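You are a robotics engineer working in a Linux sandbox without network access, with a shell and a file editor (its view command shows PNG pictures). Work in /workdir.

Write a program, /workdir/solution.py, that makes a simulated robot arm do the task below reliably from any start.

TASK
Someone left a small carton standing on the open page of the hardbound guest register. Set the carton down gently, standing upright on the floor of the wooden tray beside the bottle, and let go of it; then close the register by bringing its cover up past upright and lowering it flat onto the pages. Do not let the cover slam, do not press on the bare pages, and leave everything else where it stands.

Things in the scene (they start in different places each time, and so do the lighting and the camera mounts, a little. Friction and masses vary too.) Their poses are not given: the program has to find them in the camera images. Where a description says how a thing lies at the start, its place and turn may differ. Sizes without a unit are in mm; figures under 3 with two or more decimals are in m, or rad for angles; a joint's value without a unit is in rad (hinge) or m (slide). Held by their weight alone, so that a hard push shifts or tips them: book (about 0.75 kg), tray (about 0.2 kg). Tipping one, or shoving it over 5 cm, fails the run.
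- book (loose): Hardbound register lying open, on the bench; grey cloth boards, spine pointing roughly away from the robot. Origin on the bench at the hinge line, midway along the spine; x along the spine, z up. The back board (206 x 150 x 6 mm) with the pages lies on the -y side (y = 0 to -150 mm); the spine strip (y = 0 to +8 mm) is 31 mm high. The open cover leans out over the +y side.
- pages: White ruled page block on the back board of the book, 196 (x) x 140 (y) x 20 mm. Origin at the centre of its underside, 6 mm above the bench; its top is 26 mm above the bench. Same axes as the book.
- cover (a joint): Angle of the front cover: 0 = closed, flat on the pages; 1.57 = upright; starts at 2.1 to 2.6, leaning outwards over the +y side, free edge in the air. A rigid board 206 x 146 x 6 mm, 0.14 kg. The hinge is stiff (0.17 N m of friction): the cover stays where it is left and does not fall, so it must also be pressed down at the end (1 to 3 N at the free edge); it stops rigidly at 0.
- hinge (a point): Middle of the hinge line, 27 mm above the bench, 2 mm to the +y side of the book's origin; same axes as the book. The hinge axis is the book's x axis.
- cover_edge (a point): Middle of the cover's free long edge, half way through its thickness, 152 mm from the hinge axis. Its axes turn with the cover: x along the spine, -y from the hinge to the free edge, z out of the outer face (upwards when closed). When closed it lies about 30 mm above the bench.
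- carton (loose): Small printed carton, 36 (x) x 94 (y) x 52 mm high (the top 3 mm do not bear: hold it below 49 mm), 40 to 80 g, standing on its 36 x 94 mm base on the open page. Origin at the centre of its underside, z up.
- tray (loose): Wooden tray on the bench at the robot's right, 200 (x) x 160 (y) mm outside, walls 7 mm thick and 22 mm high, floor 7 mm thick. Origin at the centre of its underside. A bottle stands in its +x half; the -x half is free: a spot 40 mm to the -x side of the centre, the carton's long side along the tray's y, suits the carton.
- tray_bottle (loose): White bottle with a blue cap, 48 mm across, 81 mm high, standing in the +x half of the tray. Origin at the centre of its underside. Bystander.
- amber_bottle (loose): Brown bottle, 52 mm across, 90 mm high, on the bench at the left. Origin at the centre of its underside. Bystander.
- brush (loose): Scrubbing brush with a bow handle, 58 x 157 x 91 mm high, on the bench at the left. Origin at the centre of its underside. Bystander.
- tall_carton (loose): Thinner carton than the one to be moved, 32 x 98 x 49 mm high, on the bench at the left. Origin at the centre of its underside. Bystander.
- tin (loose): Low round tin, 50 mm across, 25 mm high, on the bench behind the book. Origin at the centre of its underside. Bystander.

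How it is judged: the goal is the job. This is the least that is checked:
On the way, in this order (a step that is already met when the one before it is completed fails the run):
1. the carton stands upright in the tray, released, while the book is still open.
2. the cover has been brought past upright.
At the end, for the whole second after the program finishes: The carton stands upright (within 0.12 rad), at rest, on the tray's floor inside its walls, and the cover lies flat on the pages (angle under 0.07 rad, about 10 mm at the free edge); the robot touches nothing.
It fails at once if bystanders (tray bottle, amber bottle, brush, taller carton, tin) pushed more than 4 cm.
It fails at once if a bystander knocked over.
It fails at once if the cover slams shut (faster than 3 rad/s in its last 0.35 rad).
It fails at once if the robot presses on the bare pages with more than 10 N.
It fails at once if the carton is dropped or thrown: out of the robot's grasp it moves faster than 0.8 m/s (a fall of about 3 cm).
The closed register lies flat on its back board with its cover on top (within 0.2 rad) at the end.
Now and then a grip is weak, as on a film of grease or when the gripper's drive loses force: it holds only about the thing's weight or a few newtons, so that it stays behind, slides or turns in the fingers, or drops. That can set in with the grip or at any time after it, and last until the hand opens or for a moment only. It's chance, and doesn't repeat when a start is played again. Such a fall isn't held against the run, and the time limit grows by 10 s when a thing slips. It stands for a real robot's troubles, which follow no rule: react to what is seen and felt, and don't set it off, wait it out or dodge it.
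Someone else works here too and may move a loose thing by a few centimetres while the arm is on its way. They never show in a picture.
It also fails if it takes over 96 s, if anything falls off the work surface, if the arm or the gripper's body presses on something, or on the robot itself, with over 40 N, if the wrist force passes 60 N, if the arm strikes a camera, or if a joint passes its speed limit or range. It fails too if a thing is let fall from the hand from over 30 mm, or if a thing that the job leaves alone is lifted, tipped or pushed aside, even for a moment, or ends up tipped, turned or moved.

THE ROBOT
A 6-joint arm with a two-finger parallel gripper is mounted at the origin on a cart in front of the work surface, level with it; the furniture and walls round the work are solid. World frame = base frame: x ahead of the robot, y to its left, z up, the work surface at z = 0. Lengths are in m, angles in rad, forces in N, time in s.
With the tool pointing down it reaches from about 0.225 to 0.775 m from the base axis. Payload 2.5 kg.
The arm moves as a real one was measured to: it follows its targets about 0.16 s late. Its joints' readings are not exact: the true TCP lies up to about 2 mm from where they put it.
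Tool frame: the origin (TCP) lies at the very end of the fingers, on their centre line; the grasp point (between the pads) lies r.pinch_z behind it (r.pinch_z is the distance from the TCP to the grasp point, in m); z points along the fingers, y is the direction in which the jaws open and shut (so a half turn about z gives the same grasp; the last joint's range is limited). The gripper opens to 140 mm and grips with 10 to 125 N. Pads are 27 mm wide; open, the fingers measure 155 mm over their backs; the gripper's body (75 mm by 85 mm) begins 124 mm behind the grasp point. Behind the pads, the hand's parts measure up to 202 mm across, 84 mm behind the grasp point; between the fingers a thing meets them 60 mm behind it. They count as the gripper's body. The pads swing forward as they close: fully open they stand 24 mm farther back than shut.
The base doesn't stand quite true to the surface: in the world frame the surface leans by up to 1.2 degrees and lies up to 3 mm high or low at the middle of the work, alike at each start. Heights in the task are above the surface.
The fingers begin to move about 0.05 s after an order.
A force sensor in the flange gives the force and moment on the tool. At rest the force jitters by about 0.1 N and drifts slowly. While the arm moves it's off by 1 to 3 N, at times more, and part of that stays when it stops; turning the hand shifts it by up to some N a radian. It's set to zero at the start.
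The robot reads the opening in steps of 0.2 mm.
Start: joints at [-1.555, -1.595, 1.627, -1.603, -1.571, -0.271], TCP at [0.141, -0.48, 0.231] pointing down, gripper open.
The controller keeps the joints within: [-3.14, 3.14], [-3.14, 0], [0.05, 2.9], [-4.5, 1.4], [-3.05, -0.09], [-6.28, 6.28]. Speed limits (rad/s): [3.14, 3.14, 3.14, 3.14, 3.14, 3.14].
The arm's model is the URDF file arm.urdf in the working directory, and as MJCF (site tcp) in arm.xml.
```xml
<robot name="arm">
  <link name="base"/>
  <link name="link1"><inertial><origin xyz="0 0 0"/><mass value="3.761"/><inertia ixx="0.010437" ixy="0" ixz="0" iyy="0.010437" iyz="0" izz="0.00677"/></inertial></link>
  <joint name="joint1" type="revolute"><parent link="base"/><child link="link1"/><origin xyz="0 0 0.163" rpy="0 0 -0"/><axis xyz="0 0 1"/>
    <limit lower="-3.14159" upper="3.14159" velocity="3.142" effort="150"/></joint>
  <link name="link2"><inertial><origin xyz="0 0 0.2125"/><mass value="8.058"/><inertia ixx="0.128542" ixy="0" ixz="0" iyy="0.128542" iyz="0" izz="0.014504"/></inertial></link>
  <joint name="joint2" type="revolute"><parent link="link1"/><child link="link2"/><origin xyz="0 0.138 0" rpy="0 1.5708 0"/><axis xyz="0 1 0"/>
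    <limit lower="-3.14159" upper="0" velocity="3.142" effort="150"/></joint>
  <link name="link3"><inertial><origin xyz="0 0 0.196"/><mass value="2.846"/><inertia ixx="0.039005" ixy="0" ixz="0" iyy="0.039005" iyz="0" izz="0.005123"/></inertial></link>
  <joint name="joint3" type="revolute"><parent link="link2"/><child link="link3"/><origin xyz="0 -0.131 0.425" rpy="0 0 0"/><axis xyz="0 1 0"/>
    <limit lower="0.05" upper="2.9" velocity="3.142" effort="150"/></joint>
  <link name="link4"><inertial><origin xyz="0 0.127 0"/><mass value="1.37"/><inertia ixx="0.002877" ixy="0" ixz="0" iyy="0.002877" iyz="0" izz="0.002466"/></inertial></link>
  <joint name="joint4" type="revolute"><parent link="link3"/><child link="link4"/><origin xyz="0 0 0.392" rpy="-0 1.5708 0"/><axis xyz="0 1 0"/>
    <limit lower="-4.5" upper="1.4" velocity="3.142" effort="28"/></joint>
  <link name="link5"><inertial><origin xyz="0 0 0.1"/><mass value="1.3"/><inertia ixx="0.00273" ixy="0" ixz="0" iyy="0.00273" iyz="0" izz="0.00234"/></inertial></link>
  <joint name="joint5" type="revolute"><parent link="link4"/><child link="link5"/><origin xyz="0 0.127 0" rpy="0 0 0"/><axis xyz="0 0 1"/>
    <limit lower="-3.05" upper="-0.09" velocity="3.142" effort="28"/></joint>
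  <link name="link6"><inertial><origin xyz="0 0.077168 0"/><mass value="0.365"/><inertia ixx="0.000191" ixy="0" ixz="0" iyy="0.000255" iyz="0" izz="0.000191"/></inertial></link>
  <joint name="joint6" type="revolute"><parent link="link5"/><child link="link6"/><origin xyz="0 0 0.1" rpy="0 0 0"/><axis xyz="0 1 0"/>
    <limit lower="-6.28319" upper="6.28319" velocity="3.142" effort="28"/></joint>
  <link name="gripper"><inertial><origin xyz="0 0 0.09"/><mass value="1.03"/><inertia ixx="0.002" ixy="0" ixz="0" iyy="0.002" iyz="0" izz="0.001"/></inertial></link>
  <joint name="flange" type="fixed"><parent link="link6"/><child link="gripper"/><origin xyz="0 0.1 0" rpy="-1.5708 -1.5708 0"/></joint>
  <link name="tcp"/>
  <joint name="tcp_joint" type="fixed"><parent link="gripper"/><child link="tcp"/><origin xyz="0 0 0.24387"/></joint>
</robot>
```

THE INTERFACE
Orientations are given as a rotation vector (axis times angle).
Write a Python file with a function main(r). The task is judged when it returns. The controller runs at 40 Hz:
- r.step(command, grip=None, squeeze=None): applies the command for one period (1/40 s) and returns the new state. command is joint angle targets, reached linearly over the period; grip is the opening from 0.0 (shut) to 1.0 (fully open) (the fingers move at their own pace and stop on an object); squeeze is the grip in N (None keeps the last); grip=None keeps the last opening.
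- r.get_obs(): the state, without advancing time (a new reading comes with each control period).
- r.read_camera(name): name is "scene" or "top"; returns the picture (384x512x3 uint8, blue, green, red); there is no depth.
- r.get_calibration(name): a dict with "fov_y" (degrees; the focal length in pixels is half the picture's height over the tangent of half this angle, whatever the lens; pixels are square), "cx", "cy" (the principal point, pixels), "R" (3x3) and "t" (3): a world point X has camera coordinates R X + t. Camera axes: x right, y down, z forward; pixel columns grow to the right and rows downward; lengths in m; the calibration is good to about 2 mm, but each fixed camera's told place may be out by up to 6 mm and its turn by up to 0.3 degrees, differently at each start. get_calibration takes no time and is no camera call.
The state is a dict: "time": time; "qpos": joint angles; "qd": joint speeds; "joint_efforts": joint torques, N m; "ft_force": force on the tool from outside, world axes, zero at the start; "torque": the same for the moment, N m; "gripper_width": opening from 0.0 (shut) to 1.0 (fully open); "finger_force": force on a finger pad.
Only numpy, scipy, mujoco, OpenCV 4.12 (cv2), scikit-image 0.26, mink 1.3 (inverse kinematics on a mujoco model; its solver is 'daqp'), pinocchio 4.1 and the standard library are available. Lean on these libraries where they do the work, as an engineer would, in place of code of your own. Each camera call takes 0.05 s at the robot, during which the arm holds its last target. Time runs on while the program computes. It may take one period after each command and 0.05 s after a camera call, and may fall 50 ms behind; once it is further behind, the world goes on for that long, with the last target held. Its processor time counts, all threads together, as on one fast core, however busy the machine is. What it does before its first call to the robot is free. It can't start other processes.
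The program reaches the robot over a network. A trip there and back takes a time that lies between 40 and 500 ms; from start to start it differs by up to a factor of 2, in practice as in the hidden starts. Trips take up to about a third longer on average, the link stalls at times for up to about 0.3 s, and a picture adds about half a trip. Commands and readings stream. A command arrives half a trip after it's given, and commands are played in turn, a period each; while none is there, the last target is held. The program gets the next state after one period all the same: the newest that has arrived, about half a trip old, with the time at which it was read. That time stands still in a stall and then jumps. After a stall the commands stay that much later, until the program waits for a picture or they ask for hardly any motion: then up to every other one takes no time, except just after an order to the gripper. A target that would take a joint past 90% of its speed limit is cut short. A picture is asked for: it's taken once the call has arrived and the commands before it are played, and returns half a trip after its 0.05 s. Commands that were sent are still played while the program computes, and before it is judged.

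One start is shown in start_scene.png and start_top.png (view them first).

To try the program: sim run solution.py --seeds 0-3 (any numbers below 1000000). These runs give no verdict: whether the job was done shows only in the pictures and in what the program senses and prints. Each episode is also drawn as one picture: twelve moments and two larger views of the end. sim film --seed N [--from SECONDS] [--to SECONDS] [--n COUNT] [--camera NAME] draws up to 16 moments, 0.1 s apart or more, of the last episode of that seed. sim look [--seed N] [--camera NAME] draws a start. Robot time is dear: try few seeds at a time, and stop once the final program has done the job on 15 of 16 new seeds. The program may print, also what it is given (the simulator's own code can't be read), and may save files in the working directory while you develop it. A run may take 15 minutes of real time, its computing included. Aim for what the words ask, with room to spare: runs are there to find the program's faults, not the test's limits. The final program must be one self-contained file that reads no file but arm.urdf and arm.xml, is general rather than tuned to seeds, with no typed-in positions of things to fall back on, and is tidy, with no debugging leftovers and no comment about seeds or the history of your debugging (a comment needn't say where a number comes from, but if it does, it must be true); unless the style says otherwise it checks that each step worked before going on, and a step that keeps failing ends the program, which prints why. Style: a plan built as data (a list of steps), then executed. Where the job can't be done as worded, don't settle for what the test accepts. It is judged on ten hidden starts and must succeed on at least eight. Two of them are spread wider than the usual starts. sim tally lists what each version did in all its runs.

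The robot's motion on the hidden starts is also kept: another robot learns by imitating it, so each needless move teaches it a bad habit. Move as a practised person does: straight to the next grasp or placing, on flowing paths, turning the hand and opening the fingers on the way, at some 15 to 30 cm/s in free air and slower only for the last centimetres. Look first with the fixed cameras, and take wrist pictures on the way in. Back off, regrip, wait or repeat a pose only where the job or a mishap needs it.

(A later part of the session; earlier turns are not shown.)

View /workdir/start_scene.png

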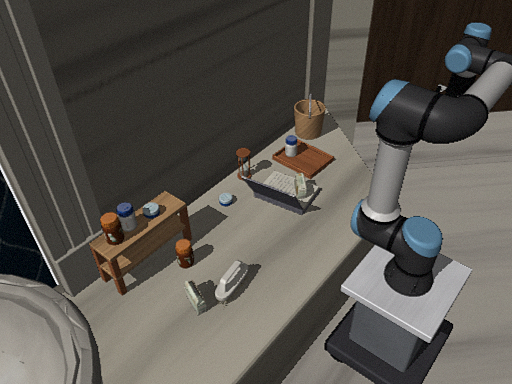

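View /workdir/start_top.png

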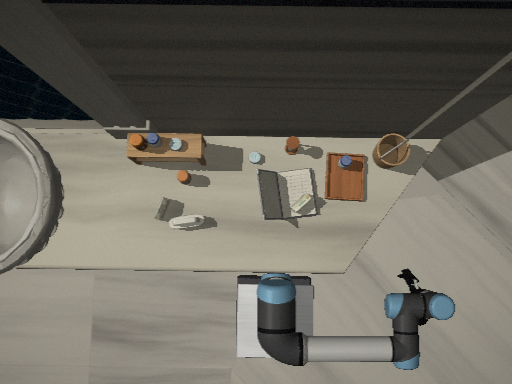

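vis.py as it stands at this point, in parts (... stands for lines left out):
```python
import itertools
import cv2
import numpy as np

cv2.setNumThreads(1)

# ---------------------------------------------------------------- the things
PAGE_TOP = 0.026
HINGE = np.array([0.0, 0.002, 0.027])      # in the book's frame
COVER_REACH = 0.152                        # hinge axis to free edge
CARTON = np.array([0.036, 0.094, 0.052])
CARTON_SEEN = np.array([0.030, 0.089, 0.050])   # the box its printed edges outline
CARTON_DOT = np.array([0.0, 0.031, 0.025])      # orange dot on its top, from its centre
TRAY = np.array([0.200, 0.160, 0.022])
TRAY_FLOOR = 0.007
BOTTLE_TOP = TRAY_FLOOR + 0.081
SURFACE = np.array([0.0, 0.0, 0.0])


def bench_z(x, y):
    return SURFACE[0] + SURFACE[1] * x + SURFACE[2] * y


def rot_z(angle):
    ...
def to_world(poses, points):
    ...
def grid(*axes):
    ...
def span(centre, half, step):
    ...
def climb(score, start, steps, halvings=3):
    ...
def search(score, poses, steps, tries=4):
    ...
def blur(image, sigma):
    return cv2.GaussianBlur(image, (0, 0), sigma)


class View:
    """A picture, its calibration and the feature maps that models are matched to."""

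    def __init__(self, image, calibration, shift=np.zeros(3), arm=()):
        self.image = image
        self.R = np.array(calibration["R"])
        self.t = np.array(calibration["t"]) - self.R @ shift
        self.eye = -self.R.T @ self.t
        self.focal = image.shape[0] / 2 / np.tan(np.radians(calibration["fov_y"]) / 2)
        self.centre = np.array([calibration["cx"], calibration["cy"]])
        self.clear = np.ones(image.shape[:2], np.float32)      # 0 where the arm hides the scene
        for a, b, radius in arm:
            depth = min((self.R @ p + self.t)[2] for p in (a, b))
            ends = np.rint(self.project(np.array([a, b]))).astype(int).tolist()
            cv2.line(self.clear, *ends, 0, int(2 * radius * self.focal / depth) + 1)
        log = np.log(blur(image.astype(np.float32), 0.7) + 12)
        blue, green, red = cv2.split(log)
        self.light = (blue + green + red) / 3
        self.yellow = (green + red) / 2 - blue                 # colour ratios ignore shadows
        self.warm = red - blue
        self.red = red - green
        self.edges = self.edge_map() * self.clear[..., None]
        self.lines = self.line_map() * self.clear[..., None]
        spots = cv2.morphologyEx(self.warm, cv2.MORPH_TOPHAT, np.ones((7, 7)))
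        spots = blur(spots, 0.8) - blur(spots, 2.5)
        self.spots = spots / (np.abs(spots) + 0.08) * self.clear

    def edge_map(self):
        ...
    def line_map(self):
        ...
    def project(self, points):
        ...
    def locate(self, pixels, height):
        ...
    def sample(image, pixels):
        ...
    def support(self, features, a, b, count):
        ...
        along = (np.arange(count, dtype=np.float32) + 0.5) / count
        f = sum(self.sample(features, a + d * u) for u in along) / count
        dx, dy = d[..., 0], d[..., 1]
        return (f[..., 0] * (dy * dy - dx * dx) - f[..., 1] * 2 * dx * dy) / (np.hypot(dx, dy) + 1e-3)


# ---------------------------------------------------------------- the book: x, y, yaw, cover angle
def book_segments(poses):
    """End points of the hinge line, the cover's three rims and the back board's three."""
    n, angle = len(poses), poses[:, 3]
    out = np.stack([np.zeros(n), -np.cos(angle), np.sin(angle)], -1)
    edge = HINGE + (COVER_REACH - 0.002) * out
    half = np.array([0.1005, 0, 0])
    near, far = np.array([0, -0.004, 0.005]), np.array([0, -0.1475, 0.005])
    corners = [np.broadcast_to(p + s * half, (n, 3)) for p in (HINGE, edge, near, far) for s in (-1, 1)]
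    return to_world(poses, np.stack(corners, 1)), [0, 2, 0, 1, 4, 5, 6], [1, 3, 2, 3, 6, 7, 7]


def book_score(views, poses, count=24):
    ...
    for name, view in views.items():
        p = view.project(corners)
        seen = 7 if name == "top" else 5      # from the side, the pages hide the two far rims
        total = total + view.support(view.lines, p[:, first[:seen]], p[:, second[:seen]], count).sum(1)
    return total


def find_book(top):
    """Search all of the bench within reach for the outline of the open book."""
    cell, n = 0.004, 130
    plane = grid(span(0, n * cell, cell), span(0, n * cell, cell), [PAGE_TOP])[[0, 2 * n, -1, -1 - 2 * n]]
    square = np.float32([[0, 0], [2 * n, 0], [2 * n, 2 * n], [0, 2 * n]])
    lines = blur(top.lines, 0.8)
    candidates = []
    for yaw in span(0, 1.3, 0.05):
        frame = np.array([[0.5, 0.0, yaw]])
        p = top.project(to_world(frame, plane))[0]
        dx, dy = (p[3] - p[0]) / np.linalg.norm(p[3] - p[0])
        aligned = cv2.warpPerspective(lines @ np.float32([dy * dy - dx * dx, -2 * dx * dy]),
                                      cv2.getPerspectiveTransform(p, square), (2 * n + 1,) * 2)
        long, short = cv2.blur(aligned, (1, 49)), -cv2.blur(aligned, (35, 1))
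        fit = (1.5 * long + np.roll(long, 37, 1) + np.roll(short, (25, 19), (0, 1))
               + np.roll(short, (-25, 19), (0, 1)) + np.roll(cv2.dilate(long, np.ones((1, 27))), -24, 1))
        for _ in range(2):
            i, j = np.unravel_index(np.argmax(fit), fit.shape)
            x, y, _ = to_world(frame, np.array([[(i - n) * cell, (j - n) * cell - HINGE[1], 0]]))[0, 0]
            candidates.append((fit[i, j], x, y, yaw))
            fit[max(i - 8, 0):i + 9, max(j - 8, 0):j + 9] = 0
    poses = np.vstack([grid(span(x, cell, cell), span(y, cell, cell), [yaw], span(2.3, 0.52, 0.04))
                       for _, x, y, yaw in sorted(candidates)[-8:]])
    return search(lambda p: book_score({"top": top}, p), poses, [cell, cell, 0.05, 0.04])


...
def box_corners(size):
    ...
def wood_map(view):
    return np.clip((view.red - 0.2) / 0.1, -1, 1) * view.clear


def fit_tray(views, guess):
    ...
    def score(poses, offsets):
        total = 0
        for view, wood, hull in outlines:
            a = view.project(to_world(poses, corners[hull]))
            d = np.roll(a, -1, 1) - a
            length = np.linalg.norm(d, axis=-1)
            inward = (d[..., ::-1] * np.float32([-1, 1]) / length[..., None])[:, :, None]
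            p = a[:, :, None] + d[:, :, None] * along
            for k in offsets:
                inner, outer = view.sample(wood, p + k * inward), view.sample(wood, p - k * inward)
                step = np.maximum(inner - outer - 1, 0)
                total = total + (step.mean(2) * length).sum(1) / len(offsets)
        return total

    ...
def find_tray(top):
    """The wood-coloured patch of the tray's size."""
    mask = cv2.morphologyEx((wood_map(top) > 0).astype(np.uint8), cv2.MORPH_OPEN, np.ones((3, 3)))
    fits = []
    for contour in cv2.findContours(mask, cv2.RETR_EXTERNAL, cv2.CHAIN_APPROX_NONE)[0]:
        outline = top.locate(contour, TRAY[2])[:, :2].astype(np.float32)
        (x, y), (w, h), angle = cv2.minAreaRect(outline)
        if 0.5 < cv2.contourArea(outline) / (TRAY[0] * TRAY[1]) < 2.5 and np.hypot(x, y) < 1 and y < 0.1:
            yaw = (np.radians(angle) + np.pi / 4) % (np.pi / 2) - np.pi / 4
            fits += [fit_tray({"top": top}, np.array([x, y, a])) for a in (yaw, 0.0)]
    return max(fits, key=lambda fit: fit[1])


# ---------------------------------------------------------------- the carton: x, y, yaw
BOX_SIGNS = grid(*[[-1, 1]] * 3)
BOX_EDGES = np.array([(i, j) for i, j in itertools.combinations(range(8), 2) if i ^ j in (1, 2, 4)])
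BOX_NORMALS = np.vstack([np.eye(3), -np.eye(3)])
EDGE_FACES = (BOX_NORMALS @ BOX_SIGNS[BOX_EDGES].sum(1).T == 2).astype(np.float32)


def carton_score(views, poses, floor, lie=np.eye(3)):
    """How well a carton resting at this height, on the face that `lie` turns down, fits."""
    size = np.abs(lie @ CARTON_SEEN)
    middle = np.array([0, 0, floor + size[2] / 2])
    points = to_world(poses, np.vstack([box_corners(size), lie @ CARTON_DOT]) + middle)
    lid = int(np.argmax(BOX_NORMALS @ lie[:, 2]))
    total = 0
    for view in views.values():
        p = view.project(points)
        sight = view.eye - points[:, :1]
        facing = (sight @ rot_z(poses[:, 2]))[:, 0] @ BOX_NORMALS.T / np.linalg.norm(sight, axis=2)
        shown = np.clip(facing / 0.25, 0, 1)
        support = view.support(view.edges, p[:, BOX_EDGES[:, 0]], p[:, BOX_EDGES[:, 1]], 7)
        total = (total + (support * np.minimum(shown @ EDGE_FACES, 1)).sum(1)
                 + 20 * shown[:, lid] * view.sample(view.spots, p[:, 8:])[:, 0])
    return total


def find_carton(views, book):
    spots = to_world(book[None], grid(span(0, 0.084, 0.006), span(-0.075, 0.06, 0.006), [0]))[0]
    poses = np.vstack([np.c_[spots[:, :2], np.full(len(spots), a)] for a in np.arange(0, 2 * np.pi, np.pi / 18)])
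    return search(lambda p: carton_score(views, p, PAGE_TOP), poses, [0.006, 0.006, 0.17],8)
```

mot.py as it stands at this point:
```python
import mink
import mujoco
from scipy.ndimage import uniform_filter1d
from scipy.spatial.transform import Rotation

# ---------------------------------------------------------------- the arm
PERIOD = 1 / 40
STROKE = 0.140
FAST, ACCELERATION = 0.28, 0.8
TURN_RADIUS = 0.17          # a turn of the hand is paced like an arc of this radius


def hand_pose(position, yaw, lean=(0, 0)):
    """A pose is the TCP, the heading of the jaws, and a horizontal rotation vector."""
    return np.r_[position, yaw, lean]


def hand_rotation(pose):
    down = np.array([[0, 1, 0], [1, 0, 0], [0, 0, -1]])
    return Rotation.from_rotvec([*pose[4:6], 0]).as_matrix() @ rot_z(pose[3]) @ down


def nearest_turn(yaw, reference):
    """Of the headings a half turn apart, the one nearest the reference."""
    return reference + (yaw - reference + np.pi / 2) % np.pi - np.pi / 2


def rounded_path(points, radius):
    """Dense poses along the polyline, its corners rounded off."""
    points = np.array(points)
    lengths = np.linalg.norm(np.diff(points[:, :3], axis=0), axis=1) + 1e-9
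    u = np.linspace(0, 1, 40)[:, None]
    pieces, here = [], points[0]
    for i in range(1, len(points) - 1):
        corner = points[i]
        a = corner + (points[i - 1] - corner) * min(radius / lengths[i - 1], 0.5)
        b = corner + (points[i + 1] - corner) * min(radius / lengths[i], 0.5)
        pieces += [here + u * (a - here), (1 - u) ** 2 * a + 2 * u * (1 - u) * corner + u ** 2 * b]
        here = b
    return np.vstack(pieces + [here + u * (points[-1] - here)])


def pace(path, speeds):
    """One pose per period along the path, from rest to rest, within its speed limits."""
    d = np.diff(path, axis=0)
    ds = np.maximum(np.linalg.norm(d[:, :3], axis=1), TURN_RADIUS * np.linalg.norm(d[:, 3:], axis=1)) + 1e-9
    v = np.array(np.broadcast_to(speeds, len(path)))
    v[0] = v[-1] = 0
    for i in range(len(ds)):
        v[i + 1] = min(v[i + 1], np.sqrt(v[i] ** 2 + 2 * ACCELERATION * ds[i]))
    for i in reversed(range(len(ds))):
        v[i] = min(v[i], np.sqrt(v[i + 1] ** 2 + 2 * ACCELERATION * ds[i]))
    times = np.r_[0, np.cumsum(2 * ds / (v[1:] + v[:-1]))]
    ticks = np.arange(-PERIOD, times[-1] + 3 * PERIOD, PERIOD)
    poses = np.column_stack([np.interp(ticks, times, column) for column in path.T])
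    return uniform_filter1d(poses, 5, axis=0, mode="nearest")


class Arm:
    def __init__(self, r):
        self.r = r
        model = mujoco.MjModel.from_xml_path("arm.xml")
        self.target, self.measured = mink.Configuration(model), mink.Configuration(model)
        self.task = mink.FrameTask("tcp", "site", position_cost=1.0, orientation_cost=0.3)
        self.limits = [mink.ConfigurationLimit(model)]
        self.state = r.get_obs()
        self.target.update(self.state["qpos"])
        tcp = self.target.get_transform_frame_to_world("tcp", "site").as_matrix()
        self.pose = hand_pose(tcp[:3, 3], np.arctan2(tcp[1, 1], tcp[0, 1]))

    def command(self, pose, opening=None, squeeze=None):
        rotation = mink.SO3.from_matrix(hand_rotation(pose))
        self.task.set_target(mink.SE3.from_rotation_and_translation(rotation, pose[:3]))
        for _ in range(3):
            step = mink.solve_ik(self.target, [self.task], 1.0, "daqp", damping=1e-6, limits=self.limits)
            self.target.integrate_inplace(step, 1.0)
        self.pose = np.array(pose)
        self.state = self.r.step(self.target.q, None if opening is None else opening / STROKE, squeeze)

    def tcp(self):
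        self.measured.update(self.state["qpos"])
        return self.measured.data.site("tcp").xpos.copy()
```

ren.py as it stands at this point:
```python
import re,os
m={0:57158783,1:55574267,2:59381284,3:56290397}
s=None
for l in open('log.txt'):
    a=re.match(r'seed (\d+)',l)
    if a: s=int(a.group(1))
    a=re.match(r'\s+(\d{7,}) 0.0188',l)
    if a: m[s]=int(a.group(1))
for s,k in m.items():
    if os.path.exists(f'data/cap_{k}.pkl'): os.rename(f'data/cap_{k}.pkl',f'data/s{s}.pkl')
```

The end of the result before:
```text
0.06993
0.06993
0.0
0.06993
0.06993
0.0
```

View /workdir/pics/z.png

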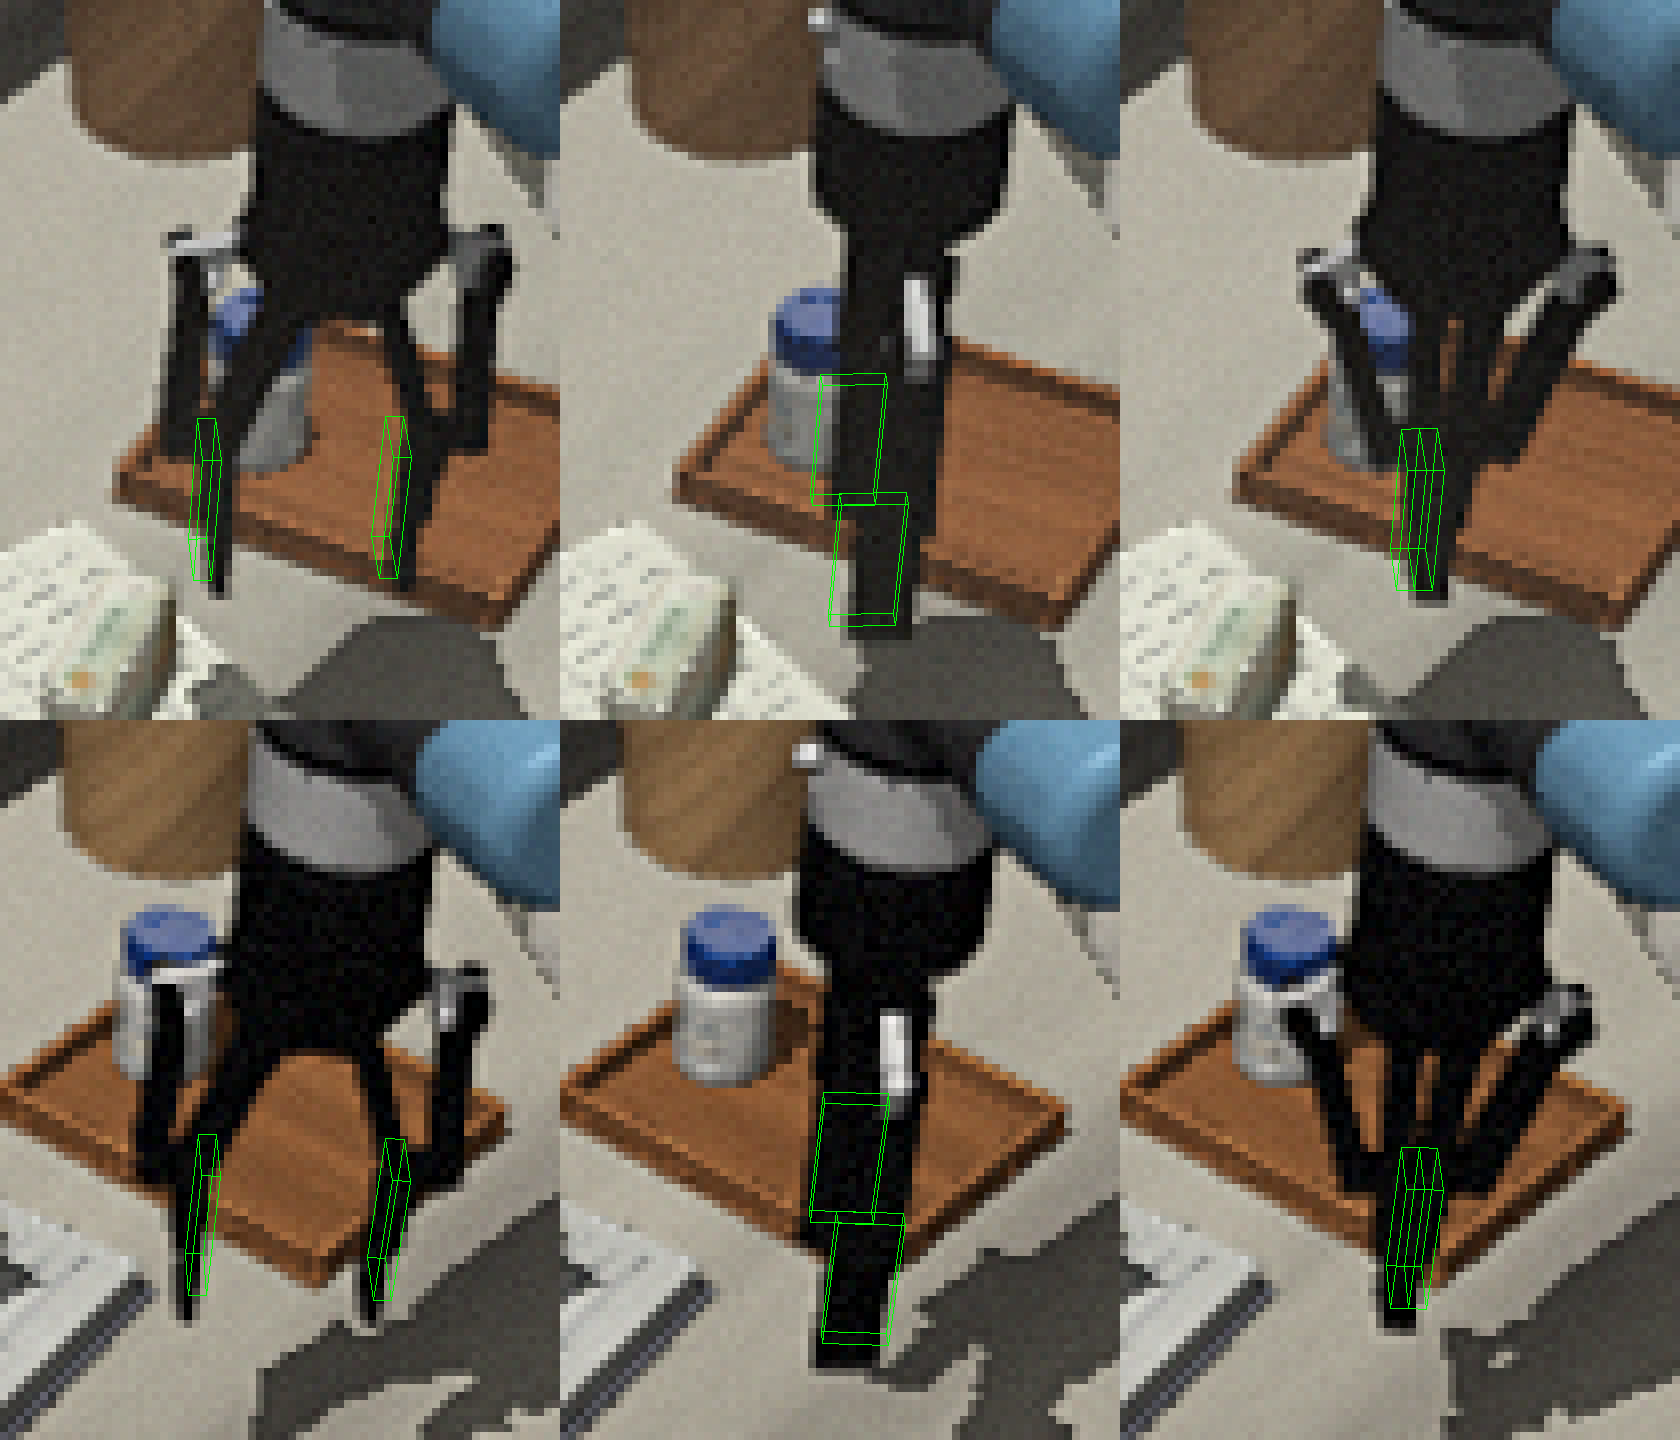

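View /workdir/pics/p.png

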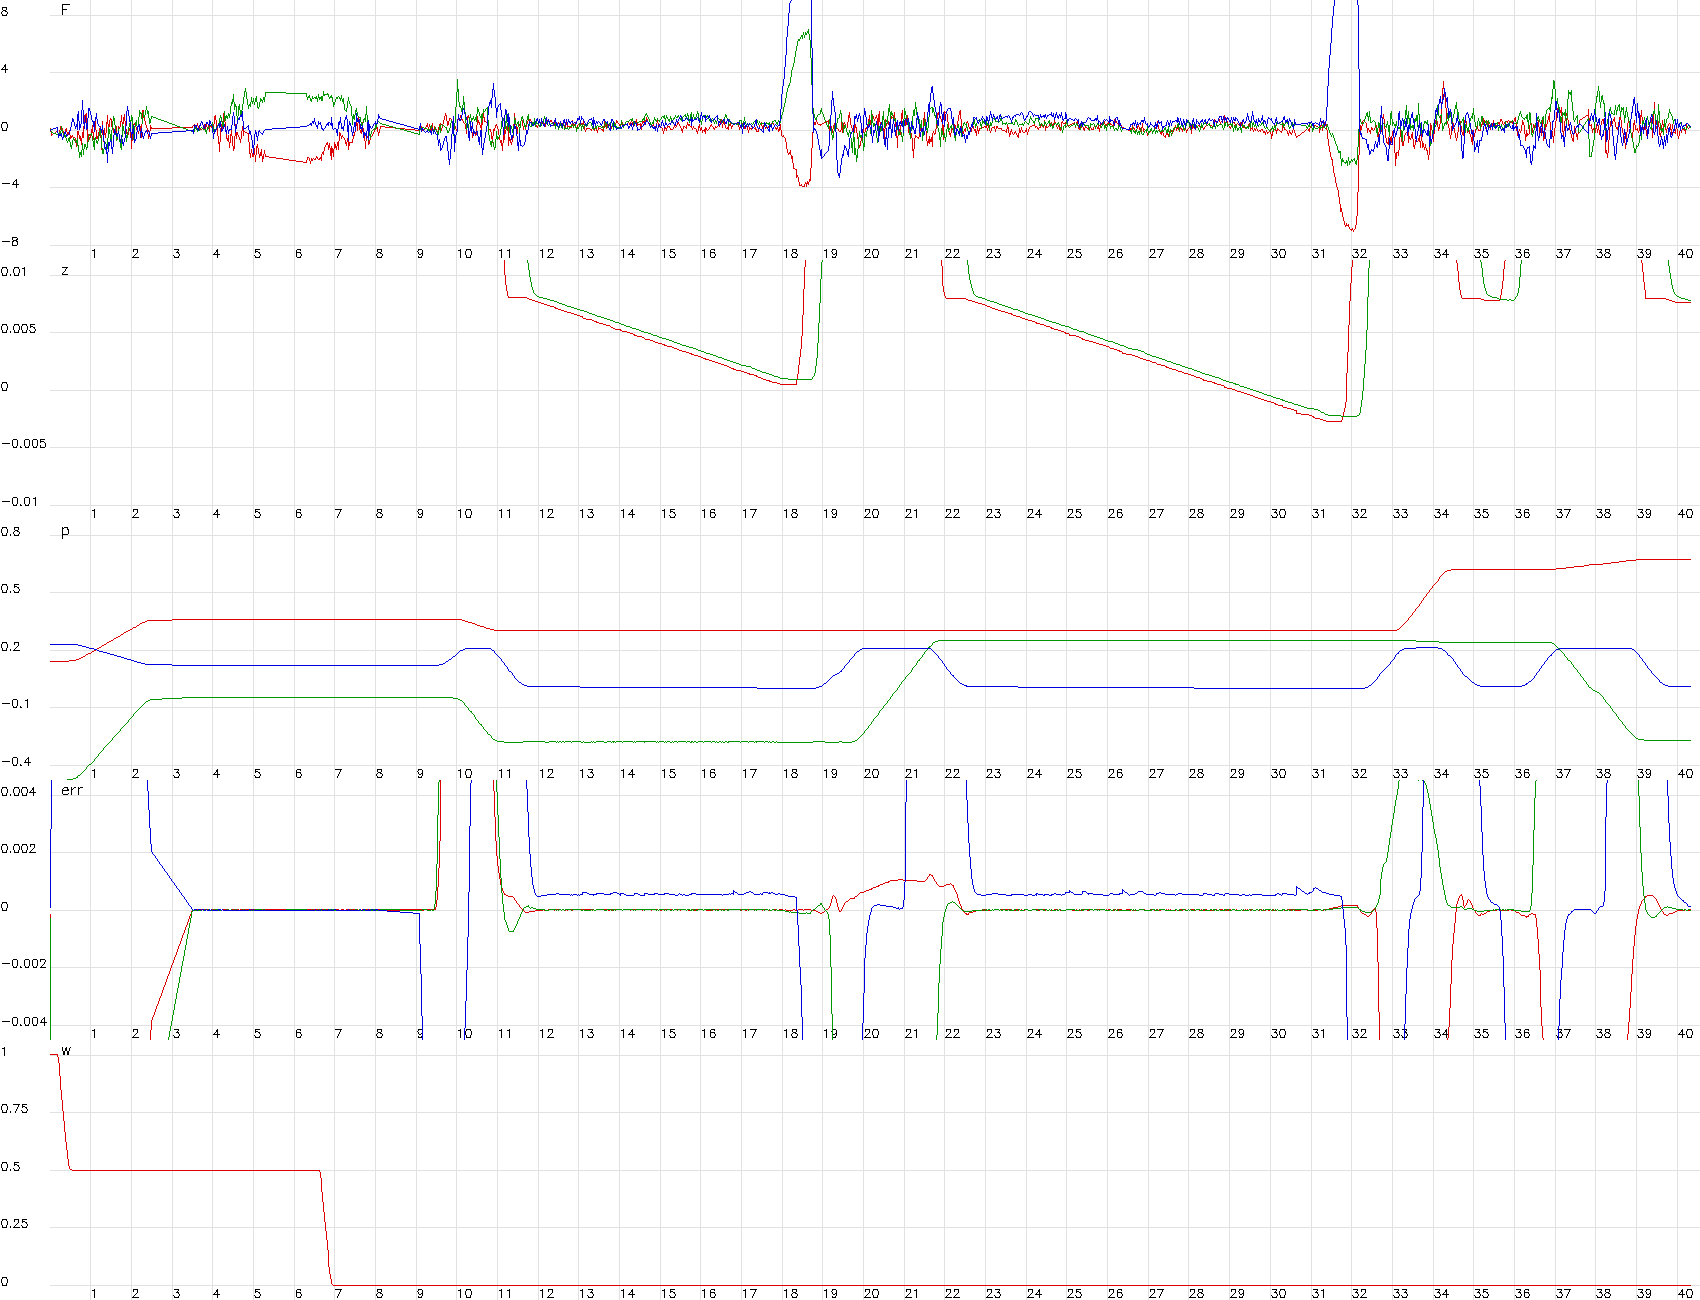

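```bash
cd /workdir; python3 - <<'E'
import re
s=open('vis.py').read()
s=s.replace('SURFACE = np.array([0.0, 0.0, 0.0])','SURFACE = np.array([0.0026, -0.0109, -0.0060])  # bench height and its slopes in x, y; measured by touch')
a=s.index('def book_segments');b=s.index('def find_book')
s=s[:a]+'''def cover_axes(angle):
    """In the book's frame: from the hinge to the free edge, and out of the outer face."""
    c, s = np.cos(angle), np.sin(angle)
    return np.stack([0 * c, -c, s], -1), np.stack([0 * c, s, c], -1)


def book_corners(poses):
    """Both ends of: hinge line, cover's free edge, back board's long sides, page's long sides."""
    out, normal = cover_axes(poses[:, 3])
    sides = [(HINGE, 0.1005), (HINGE + (COVER_REACH - 0.002) * out + 0.002 * normal, 0.1005),
             ([0, -0.004, 0.005], 0.1005), ([0, -0.1475, 0.005], 0.1005),
             ([0, -0.004, PAGE_TOP], 0.098), ([0, -0.144, PAGE_TOP], 0.098)]
    return to_world(poses, np.stack([np.broadcast_to(np.add(p, [x, 0, 0]), out.shape)
                                     for p, half in sides for x in (-half, half)], 1))


def book_score(views, poses):
    corners = book_corners(poses)
    total = 0
    for name, view in views.items():
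        p = view.project(corners)
        rims = view.support(view.lines, p[:, [0, 2, 0, 1, 4, 5, 6]], p[:, [1, 3, 2, 3, 6, 7, 7]], 24)
        if name == "top":
            total = total + rims.sum(1)
        else:       # from the side the pages hide the two far rims, and show their own edges
            edges = view.support(view.edges, p[:, [8, 9, 10]], p[:, [10, 11, 11]], 24)
            total = total + 0.6 * rims[:, :5].sum(1) + edges.sum(1)
    return total


def refit_book(views, guess):
    """Find the book again within a few centimetres of where it was."""
    poses = grid(span(guess[0], 0.055, 0.005), span(guess[1], 0.055, 0.005), span(guess[2], 0.25, 0.05), guess[3:])
    return search(lambda p: book_score(views, p), poses, [0.005, 0.005, 0.05, 0])


'''+s[b:]
s=s.replace('''    lines = blur(top.lines, 0.8)
''','''    bench = np.zeros_like(top.clear)
    cv2.fillConvexPoly(bench, top.project(grid([0.18, 0.85], [-0.55, 0.55], [0])[[0, 1, 3, 2]]).astype(np.int32), 1)
    lines = blur(top.lines, 0.8) * bench[..., None]
''')
s=s.replace('''    return np.clip((view.red - 0.2) / 0.1, -1, 1) * view.clear
''','''    return np.clip((view.red - np.median(view.red[::4, ::4])) / 0.4, 0, 1)
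''')
s=s.replace('''                inner, outer = view.sample(wood, p + k * inward), view.sample(wood, p - k * inward)
                step = np.maximum(inner - outer - 1, 0)
''','''                inner, outer = p + k * inward, p - k * inward
                step = np.maximum(view.sample(wood, inner) - view.sample(wood, outer), 0)
                step *= view.sample(view.clear, inner) * view.sample(view.clear, outer)
''').replace("wood_map(top) > 0)","wood_map(top) > 0.45)")
a=s.index('def carton_score')
s=s[:a]+'''def carton_score(views, centres, turns):
    """How well the carton's visible edges and its orange dot fit, for centres and rotations."""
    points = np.vstack([box_corners(CARTON_SEEN), CARTON_DOT]) @ turns.transpose(0, 2, 1) + centres[:, None]
    total = 0
    for view in views.values():
        p = view.project(points)
        sight = view.eye - centres[:, None]
        facing = (sight @ turns)[:, 0] @ BOX_NORMALS.T / np.linalg.norm(sight, axis=2)
        shown = np.clip(facing / 0.25, 0, 1)
        support = view.support(view.edges, p[:, BOX_EDGES[:, 0]], p[:, BOX_EDGES[:, 1]], 7)
        total = (total + (support * np.minimum(shown @ EDGE_FACES, 1)).sum(1)
                 + 20 * shown[:, 2] * view.sample(view.spots, p[:, 8:])[:, 0])
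    return total


def find_carton(views, near, radius, floor, lie=np.eye(3)):
    """Search round a point for the carton, resting on floor(poses) as the rotation `lie` lays it."""
    def score(poses):
        z = bench_z(poses[:, 0], poses[:, 1]) + floor(poses) + np.abs(lie @ CARTON_SEEN)[2] / 2
        return carton_score(views, np.c_[poses[:, :2], z], rot_z(poses[:, 2]) @ lie)

    poses = grid(span(near[0], radius, 0.006), span(near[1], radius, 0.006), np.arange(36) * np.pi / 18)
    poses = poses[np.linalg.norm(poses[:, :2] - near[:2], axis=1) <= radius]
    return search(score, poses, [0.006, 0.006, 0.17], tries=8)


# ---------------------------------------------------------------- the fingers
def finger_setback(opening):
    """How far behind the TCP the fingertips stand: they swing on 100 mm links."""
    return 0.1 * (0.999 - np.sqrt(1 - (opening / 0.2 - 0.05) ** 2))


def finger_corners(tcp, opening):
    """The corners of the two tapered fingertips, for a 4 x 4 TCP frame."""
    shape = np.array([(x, opening / 2 + y * thick, -back - finger_setback(opening))
                      for back, thick in ((0, 0.006), (0.06, 0.012)) for x in (-0.0135, 0.0135) for y in (0, 1)])
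    return [shape * [1, side, 1] @ tcp[:3, :3].T + tcp[:3, 3] for side in (-1, 1)]


def finger_offset(view, tcp, opening):
    """How far, horizontally, the black fingertips appear from where they are; and the match."""
    zoom, half, reach = 4, 36, 7
    origin = np.rint(view.project(tcp[:3, 3])).astype(int) - half
    shape = np.zeros((2 * half * zoom,) * 2, np.uint8)
    upper = np.zeros_like(shape)
    for corners in finger_corners(tcp, opening):
        for canvas, back in ((shape, 0), (upper, 0.06)):
            p = (view.project(corners - back * tcp[:3, 2]) - origin + 0.5) * zoom - 0.5
            cv2.fillConvexPoly(canvas, cv2.convexHull(np.rint(p).astype(np.int32)), 1)
    margin = np.ones((5 * zoom + 1,) * 2)
    mask = cv2.dilate(shape, margin) * (1 - cv2.dilate(upper, margin) * (1 - shape))
    x, y = origin - reach
    patch = view.image[y:y + 2 * (half + reach), x:x + 2 * (half + reach)].max(2).astype(np.float32)
    dark = cv2.resize(np.exp(-np.maximum(patch - np.percentile(patch, 10), 0) / 60), None, fx=zoom, fy=zoom)
    match = np.nan_to_num(cv2.matchTemplate(dark.astype(np.float32), shape.astype(np.float32),
                                            cv2.TM_CCOEFF_NORMED, mask=mask.astype(np.float32)), posinf=0)
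    _, quality, _, best = cv2.minMaxLoc(match)
    seen = view.project(tcp[:3, 3]) + np.divide(best, zoom) - reach
    return (view.locate(seen, tcp[2, 3] - bench_z(*tcp[:2, 3]))[0] - tcp[:3, 3])[:2], quality
'''
s=s.replace("shift=np.zeros(3)","shift=(0, 0)").replace("self.R @ shift","self.R @ np.r_[shift, 0]")
s=s.replace("COVER_REACH = 0.152 ","COVER_FACE = 0.006                         # hinge axis to the cover's outer face\nCOVER_REACH = 0.152 ")
open('vis.py','w').write(s)
m=open('mot.py').read()
m=m[:m.index('    def tcp(self)')]+'''    def hold(self, seconds):
        for _ in range(round(seconds / PERIOD)):
            self.command(self.pose)

    def wait_for(self, condition, seconds):
        for _ in range(round(seconds / PERIOD)):
            if condition():
                return True
            self.command(self.pose)
        return condition()

    def tcp(self):
        self.measured.update(self.state["qpos"])
        return self.measured.get_transform_frame_to_world("tcp", "site").as_matrix()

    def opening(self):
        return self.state["gripper_width"] * STROKE

    def force_change(self):
        """The force now, less what it was a moment ago: free of the sensor's slow errors."""
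        forces = np.array(self.forces)
        return forces[-2:].mean(0) - np.median(forces[:-8], 0)

    def stop_where_felt(self):
        """Take back the commands that ran ahead of the newest reading."""
        self.command(np.r_[self.tcp()[:3, 3], self.pose[3:]])

    def follow(self, poses, watch=None, opening=None):
        """Stream poses; stop at a collision. `opening` may give the jaws' opening for a pose."""
        for pose in poses:
            self.command(pose, opening(pose) if opening else None)
            if watch:
                watch()
            if np.linalg.norm(self.force_change()) > BUMP < np.linalg.norm(self.state["ft_force"]):
                self.stop_where_felt()
                raise Bump("the hand ran into something")

    def move(self, points, last=FAST, radius=0.04, **options):
        """One flowing move through the points, slowing to `last` for the final centimetres."""
        path = rounded_path([self.pose, *points], radius)
        left = np.linalg.norm(path[:, :3] - path[-1, :3], axis=1)
        self.follow(pace(path, np.minimum(FAST, last + 5 * left)), **options)

    def touch_down(self, lowest, speed, force):
        """Creep down until the hand is borne up; False if it reaches `lowest` first."""
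        deadline = self.state["time"] + (self.pose[2] - lowest) / speed + 0.8
        while self.state["time"] < deadline:
            if self.force_change()[2] > force and self.tcp()[2, 3] < self.pose[2] + speed + 0.001:
                self.stop_where_felt()
                return True
            self.command(raised(self.pose, -min(speed * PERIOD, self.pose[2] - lowest)))
        return False

    def outline(self):
        """Capsules (end, end, radius) that cover the arm and the hand."""
        tcp, data = self.tcp(), self.measured.data

        def on(link, *point):
            return data.body(link).xpos + data.body(link).xmat.reshape(3, 3) @ point

        capsules = [(np.zeros(3), on("link1", 0, 0, 0), 0.085), (on("link1", 0, 0, 0), on("link2", 0, 0, 0), 0.085),
                    (on("link2", 0, 0, 0), on("link2", 0, 0, 0.425), 0.06),
                    (on("link2", 0, 0, 0.425), on("link3", 0, 0, 0), 0.08),
                    (on("link3", 0, 0, 0), on("link4", 0, 0, 0), 0.052),
                    (on("link4", 0, 0, 0), on("link5", 0, 0, 0), 0.055),
                    (on("link5", 0, 0, -0.02), on("link6", 0, 0, 0), 0.052),
                    (on("link6", 0, -0.02, 0), on("gripper", 0, 0, 0.07), 0.05)]
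        for side in (-1, 1):
            y = self.opening() / 2
            tip, root, joint, knuckle = (tcp[:3] @ [0, side * out, -back, 1] for out, back in (
                (y + 0.003, 0.008), (y + 0.005, 0.07), (y + 0.014, 0.08), (0.045, 0.15)))
            capsules += [(tip, root, 0.017), (joint, knuckle, 0.028)]
        return capsules
'''
m=m.replace('''squeeze)

    def hold''','''squeeze)
        self.forces.append(self.state["ft_force"])

    def hold''').replace('''        self.target.update(self.state''','''        self.forces = collections.deque([self.state["ft_force"]] * 24, maxlen=24)
        self.target.update(self.state''')
m=m.replace('''def hand_rotation''','''def raised(pose, height):
    return pose + [0, 0, height, 0, 0, 0]


def hand_rotation''').replace('''

def hand_pose''','''BUMP = 10.0                 # a sudden force of this size is a collision


class StepFailed(Exception):
    pass


class Bump(StepFailed):
    pass


def hand_pose''',1).replace("import mink","import collections\nimport mink")
open('mot.py','w').write(m)
E
cat > job.py <<'E'


# ---------------------------------------------------------------- the job
GRASP_OPENING, RELEASE_OPENING, SQUEEZE = 0.068, 0.056, 15.0
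TIP_HEIGHT = 0.012          # of the fingertips above the underside of the held carton
HOVER = 0.075               # of the fingertips above the underside, for the last look
CARRY = PAGE_TOP + 0.022    # of the carried carton's underside above the bench
SPOT = np.array([-0.043, 0.0, TRAY_FLOOR])      # where the carton goes, in the tray's frame
FINGER_BACK = 0.007         # from the centre line of the shut fingers


def local(frame, points):
    """Horizontal coordinates of points in the frame (x, y, yaw)."""
    return (points[..., :2] - frame[:2]) @ rot_z(frame[2])[:2, :2]


def require(condition, complaint):
    if not condition:
        raise StepFailed(complaint)


class Job:
    """What is known of the scene, and the steps that the plan is made of."""

    def __init__(self, r):
        self.r, self.arm = r, Arm(r)
        self.shift = {"top": np.zeros(2), "scene": np.zeros(2)}     # corrections of the cameras' places
        self.book = self.tray = self.carton = None
        self.calibrated = False
        self.push_at = 0.0

    def look(self, *names):
        images = {name: self.r.read_camera(name) for name in names}
        self.arm.hold(PERIOD)
        arm = self.arm.outline()
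        return {name: View(image, self.r.get_calibration(name), self.shift[name], arm)
                for name, image in images.items()}

    def floor(self, points):
        """Height above the bench of what lies under the points."""
        on_book = np.all(np.abs(local(self.book, points) - [0, -0.074]) < [0.103, 0.075], -1)
        return np.where(on_book, PAGE_TOP, np.where(self.in_tray(points), TRAY_FLOOR, 0.0))

    def in_tray(self, points):
        return np.all(np.abs(local(self.tray, points)) < TRAY[:2] / 2, -1)

    def correct(self, offset):
        for known in (*self.shift.values(), self.book, self.tray, self.carton):
            known[:2] += offset

    def survey(self):
        views = self.look("top", "scene")
        top, scene = ({name: view} for name, view in views.items())
        self.book, fit = find_book(views["top"])
        require(fit > 45, "the open book is not to be seen")
        self.tray, fit = find_tray(views["top"])
        require(fit > 50, "the tray is not to be seen")
        page = to_world(self.book[None], np.array([[0, -0.074, 0]]))[0, 0]
        self.carton, fit = find_carton(top, page, 0.08, lambda p: PAGE_TOP)
        aside, fit_aside = find_carton(scene, self.carton, 0.036, lambda p: PAGE_TOP)
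        gaps = np.array([aside - self.carton, fit_tray(scene, self.tray)[0] - self.tray])[:, :2]
        require(fit + fit_aside > 60 and np.linalg.norm(gaps[0] - gaps[1]) < 0.02,
                "the two cameras do not agree on the carton")
        gap = np.average(gaps, 0, [2, 1])
        self.shift["scene"] -= gap
        self.correct(gap / 2)

    # ------------------------------------------------------------ the carton
    def grasp_pose(self):
        x, y, yaw = self.carton
        return hand_pose([x, y, bench_z(x, y) + self.floor(self.carton) + TIP_HEIGHT],
                         nearest_turn(yaw, self.arm.pose[3]))

    def place_pose(self):
        spot = to_world(self.tray[None], SPOT[None])[0, 0]
        spot[2] = bench_z(*spot[:2]) + TRAY_FLOOR + TIP_HEIGHT
        return hand_pose(spot, nearest_turn(self.tray[2], self.arm.pose[3]))

    def reach_carton(self):
        hover = raised(self.grasp_pose(), HOVER - TIP_HEIGHT)
        self.arm.move([hover], last=0.1, opening=lambda pose: GRASP_OPENING)

    def sight_carton(self):
        self.arm.hold(0.15)
        views = self.look("scene")
        height = self.floor(self.carton)
        carton, fit = find_carton(views, self.carton, 0.066, lambda p: height)
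        require(fit > 35, "the carton is no longer where it was")
        if np.linalg.norm(carton[:2] - self.carton[:2]) < 0.006 and abs(np.sin(carton[2] - self.carton[2])) < 0.15:
            carton = (self.carton + [*carton[:2], nearest_turn(carton[2], self.carton[2])]) / 2
        self.carton = carton
        if not self.calibrated:
            offset, quality = finger_offset(views["scene"], self.arm.tcp(), self.arm.opening())
            if quality > 0.6 and np.linalg.norm(offset) < 0.02:
                self.correct(-offset)
                self.calibrated = True

    def grasp_carton(self):
        arm, grasp = self.arm, self.grasp_pose()
        arm.move([raised(grasp, HOVER - TIP_HEIGHT - 0.01), grasp], last=0.05, radius=0.012)
        for opening in np.linspace(GRASP_OPENING, CARTON[0] - 0.006, 12):
            arm.command(grasp, opening, SQUEEZE)
        arm.command(grasp, 0.0)
        arm.wait_for(lambda: arm.state["finger_force"] > SQUEEZE / 2 or arm.opening() < 0.02, 0.8)
        require(abs(arm.opening() - CARTON[0]) < 0.008, "the fingers did not close on the carton")

    def check_held(self):
        require(self.arm.opening() > 0.02, "the carton slipped from the fingers")

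    def carry_carton(self):
        arm = self.arm
        lifted = raised(arm.pose, CARRY - self.floor(self.carton) + 0.004)
        over = raised(self.place_pose(), CARRY - TRAY_FLOOR)
        points = [lifted, over]
        x, y = local(self.tray, lifted)
        if x > SPOT[0] + 0.1 * abs(y) and abs(y) > 0.1:    # swing wide of the bottle
            gate = to_world(self.tray[None], np.array([[SPOT[0], np.sign(y) * 0.1, 0]]))[0, 0]
            points.insert(1, np.r_[gate[:2], (0.7 * over + 0.3 * lifted)[2:]])
        arm.move(points, last=0.1, radius=0.05, watch=self.check_held)

    def sight_tray(self):
        self.arm.hold(0.15)
        views = self.look("top", "scene")
        self.check_held()
        self.tray, fit = fit_tray(views, self.tray)

    def set_carton_down(self):
        arm, place = self.arm, self.place_pose()
        arm.move([raised(place, 0.03), raised(place, 0.001)], last=0.008, radius=0.01, watch=self.check_held)
        require(arm.touch_down(place[2] - 0.005, 0.002, 1.5), "the carton did not meet the tray's floor")

    def release_carton(self):
        arm = self.arm
        arm.command(arm.pose, RELEASE_OPENING)
        require(arm.wait_for(lambda: arm.opening() > CARTON[0] + 0.004, 1.5), "the fingers did not open")

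    # ------------------------------------------------------------ the cover
    def push_pose(self, angle, gap=0.0, back=0.0):
        """The shut fingers against the cover's outer side at this angle, or `gap` off it and `back` up."""
        out, normal = cover_axes(angle)
        past = max(angle - np.pi / 2, 0)
        along, across = cover_axes(np.pi / 2 + 0.45 * past)
        depth = 0.019 + 0.004 * past
        tip = HINGE + COVER_REACH * out + COVER_FACE * normal + FINGER_BACK * across + back * along
        tip += gap * across - depth * along if past else gap * normal - depth * out
        tip[0] = self.push_at
        x, y, _ = to_world(self.book[None], tip[None])[0, 0]
        yaw = self.book[2]
        # The hand leans outwards with the cover, but never towards the wall behind the bench.
        heading = max(yaw, 0)
        lean = np.arctan(np.tan(0.45 * past) / max(np.cos(yaw - heading), 0.85))
        return hand_pose([x, y, bench_z(x, y) + tip[2]], nearest_turn(yaw + np.pi / 2, self.arm.pose[3] + 0.3),
                         -lean * np.array([np.cos(heading), np.sin(heading)]))

    def reach_cover(self):
        arm = self.arm
        behind = self.push_pose(self.book[3], gap=0.012, back=0.05)
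        clear = np.r_[arm.pose[:2], max(arm.pose[2] + 0.01, BOTTLE_TOP + 0.04), arm.pose[3:]]
        crest = behind + (clear - behind) * min(0.07 / np.linalg.norm((clear - behind)[:2]), 0.5)
        crest[2] = behind[2] + 0.02
        arm.move([clear, crest, behind], last=0.1, radius=0.05,
                 opening=lambda pose: 0.0 if pose[2] > BOTTLE_TOP + 0.03 else None)

    def sight_book(self):
        views = self.look("top", "scene")
        self.tray, _ = fit_tray(views, self.tray)
        self.carton, fit = find_carton(views, self.place_pose(), 0.03, lambda p: TRAY_FLOOR)
        self.book, fit = refit_book(views, self.book)

    def swing_cover(self):
        arm, start = self.arm, self.book[3]
        first = max(start - 0.12, 0.02)
        entry = rounded_path([arm.pose, self.push_pose(start, 0.012, 0.04), self.push_pose(start, 0.012),
                              self.push_pose(first)], 0.015)
        angles = 0.006 + (first - 0.006) * np.linspace(1, 0, 200) ** 2
        speeds = np.r_[np.full(len(entry), 0.1), np.minimum(0.19, 0.45 * angles + 0.002)]
        arm.follow(pace(np.vstack([entry, [self.push_pose(a) for a in angles]]), speeds))

    def press_cover(self):
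        require(self.arm.touch_down(self.push_pose(0.0)[2] - 0.004, 0.0012, 2.0),
                "the closed cover was not felt under the fingers")

    def withdraw(self):
        self.arm.move([raised(self.arm.pose, 0.08)])
        self.arm.hold(0.2)


PLAN = [Job.survey, Job.reach_carton, Job.sight_carton, Job.grasp_carton, Job.carry_carton, Job.sight_tray,
        Job.set_carton_down, Job.release_carton, Job.reach_cover, Job.sight_book, Job.swing_cover, Job.press_cover, Job.withdraw]


def main(r):
    job = Job(r)
    for step in PLAN:
        try:
            getattr(job, step.__name__)()
        except StepFailed as e:
            print(step.__name__, e); job.arm.hold(.5); job.look("top","scene"); return
E
cat > dbg.py <<'E'

# ======== development wrapper
import pickle,os
np.set_printoptions(precision=4,suppress=True,linewidth=200)
_main=main;_D=dict(log=[],looks=[],marks=[],job=None)
def _wrapf(n):
    f=globals()[n]
    def g(*a,**k):
        v=f(*a,**k)
        if not(n=='fit_tray' and list(a[0])==['top'] and len(_D['looks'])==1):print('    ',n,v[0],'%.2f'%v[1])
        return v
    globals()[n]=g
for n in('find_book','refit_book','find_tray','fit_tray','find_carton','finger_offset','fit_held_carton'):
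    if n in globals():_wrapf(n)
_c=Arm.command
def _cmd(a,p,*x,**k):
    _c(a,p,*x,**k);_D['log'].append(np.r_[a.state['time'],p[:3],a.tcp()[:3,3],a.state['ft_force'],a.opening(),a.state['finger_force'],a.state['qpos'],a.state['torque']])
Arm.command=_cmd
_t=Arm.touch_down
def _td(a,lo,*x,**k):
    z=a.pose[2];t=a.state['time'];v=_t(a,lo,*x,**k);print('     touch',v,'after %.2f mm %.2f s'%((z-a.pose[2])*1e3,a.state['time']-t),'w',a.opening());return v
Arm.touch_down=_td
_l=Job.look
def _look(j,*n,**k):
    v=_l(j,*n,**k);_D['job']=j;print('  look %.1f'%j.arm.state['time'],n)
    _D['looks'].append(pickle.loads(pickle.dumps(dict(v={k:(x.image,j.r.get_calibration(k),j.shift[k],j.arm.outline()) for k,x in v.items()},tcp=j.arm.tcp(),pose=j.arm.pose,w=j.arm.opening(),book=j.book,tray=j.tray,carton=j.carton,t=j.arm.state['time']))));return v
Job.look=_look
def main(r):
    try:
        _main(r);j=_D['job'];v=j.look('top','scene')
    finally:
        k='%d'%abs(r.get_calibration('top')['t'][0]*1e9);print('KEY',k);_D.pop('job');pickle.dump(_D,open(f'data/k{k}.pkl','wb'))
E
cat > go.sh <<'E'
[ -f solution.py ] && SRC=solution.py || SRC="vis.py mot.py job.py"
cat $SRC $2 dbg.py > dev.py; sim run dev.py --seeds $1 > log.txt
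python3 - <<'P'
import re,os
for l in open('log.txt'):
    a=re.match(r'seed (\d+)',l)
    if a:s=a.group(1)
    a=re.search(r'KEY (\d+)',l)
    if a:os.rename(f'data/k{a.group(1)}.pkl',f'data/r{s}.pkl')
P
grep -v -e KEY -e printed: log.txt | sed 's/(forces smoothed.*limit)//'
E
bash go.sh 0-3
```

```text
seed 0: ran (21.07 s, 0.42 s of it while the program computed)
  peaks : {'wrist_N': 11.25, 'joint_speed': 0.25}
      look 0.7 ('top', 'scene')
         find_book [ 0.486   0.0443 -0.35    2.3525] 96.43
         find_tray [ 0.4518 -0.2602  0.139 ] 118.86
         find_carton [ 0.44   -0.0098  0.2641] 36.99
         find_carton [ 0.4216 -0.0106  0.2383] 62.85
         fit_tray [ 0.4393 -0.2562  0.1515] 73.06
      look 4.0 ('scene',)
         find_carton [ 0.4303 -0.0105  0.2428] 58.07
         finger_offset [-0.002  -0.0015] 0.78
      look 7.7 ('top', 'scene')
         fit_tray [ 0.4468 -0.2575  0.129 ] 118.46
         touch True after 0.80 mm 0.82 s w 0.035343
      look 13.1 ('top', 'scene')
         fit_tray [ 0.4473 -0.2575  0.1415] 198.58
         find_carton [ 0.4033 -0.2639  0.132 ] 119.92
         refit_book [ 0.4801  0.0475 -0.3469  2.3525] 124.49
         touch True after 0.89 mm 1.21 s w 0.0
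      look 19.5 ('top', 'scene')
seed 1: ran (21.29 s, 0.42 s of it while the program computed)
  peaks : {'wrist_N': 8.15, 'joint_speed': 0.27}
      look 0.8 ('top', 'scene')
         find_book [ 0.5824  0.0319 -0.2531  2.3575] 93.02
         find_tray [ 0.4233 -0.2382 -0.069 ] 127.03
         find_carton [ 0.5774 -0.0728  1.205 ] 43.60
         find_carton [ 0.5804 -0.072   1.2339] 62.35
         fit_tray [ 0.4303 -0.2402 -0.064 ] 107.52
      look 4.2 ('scene',)
         find_carton [ 0.5825 -0.074   1.2642] 42.87
         finger_offset [-0.0007  0.0053] 0.86
      look 8.1 ('top', 'scene')
         fit_tray [ 0.4264 -0.245  -0.064 ] 147.71
         touch True after 0.01 mm 0.50 s w 0.035343
      look 13.2 ('top', 'scene')
         fit_tray [ 0.4264 -0.2445 -0.064 ] 200.99
         find_carton [ 0.3839 -0.2395 -0.0547] 110.92
         refit_book [ 0.5862  0.0256 -0.25    2.3575] 158.08
         touch True after 0.91 mm 1.29 s w 0.0
      look 19.8 ('top', 'scene')
seed 2: stopped at 5.38 s: the force at the wrist passed 60 N (5.38 s, 0.31 s of it while the program computed)
  peaks : {'wrist_N': 75.48, 'joint_speed': 0.21}
      look 0.8 ('top', 'scene')
         find_book [0.5751 0.0184 0.0875 2.205 ] 71.66
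         find_tray [ 0.5272 -0.2757 -0.0266] 110.28
         find_carton [ 0.5651 -0.0542  4.6274] 45.23
         find_carton [ 0.5516 -0.0403  4.638 ] 60.78
         fit_tray [ 0.5152 -0.26   -0.0216] 108.89
      look 4.3 ('scene',)
         find_carton [ 0.5474 -0.0008  1.7756] 49.31
         finger_offset [0.0018 0.0034] 0.85
seed 3: ran (20.52 s, 0.47 s of it while the program computed)
  peaks : {'wrist_N': 6.62, 'joint_speed': 0.38}
      look 0.6 ('top', 'scene')
         find_book [0.518  0.0939 0.1344 2.44  ] 93.87
         find_tray [ 0.5413 -0.2354 -0.025 ] 105.99
         find_carton [0.508  0.0011 4.6714] 35.08
         find_carton [0.5129 0.0075 4.5894] 74.02
         fit_tray [ 0.55   -0.2304 -0.015 ] 103.55
      look 4.1 ('scene',)
         find_carton [0.5122 0.0052 4.6274] 36.26
         finger_offset [ 0.0039 -0.0075] 0.81
      look 7.8 ('top', 'scene')
         fit_tray [ 0.5415 -0.2253 -0.0125] 136.97
         touch True after 0.06 mm 0.42 s w 0.036288
      look 12.6 ('top', 'scene')
         fit_tray [ 0.5412 -0.225  -0.025 ] 196.71
         find_carton [ 0.4979 -0.2213  3.0885] 126.90
         refit_book [0.5175 0.1047 0.1344 2.44  ] 158.91
         touch True after 0.90 mm 1.23 s w 0.0
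      look 19.0 ('top', 'scene')
seed 0 drawn, picture: /workdir/pics/film_32_0.png
seed 1 drawn, picture: /workdir/pics/film_32_1.png
seed 2 drawn, picture: /workdir/pics/film_32_2.png
seed 3 drawn, picture: /workdir/pics/film_32_3.png
4 run
```

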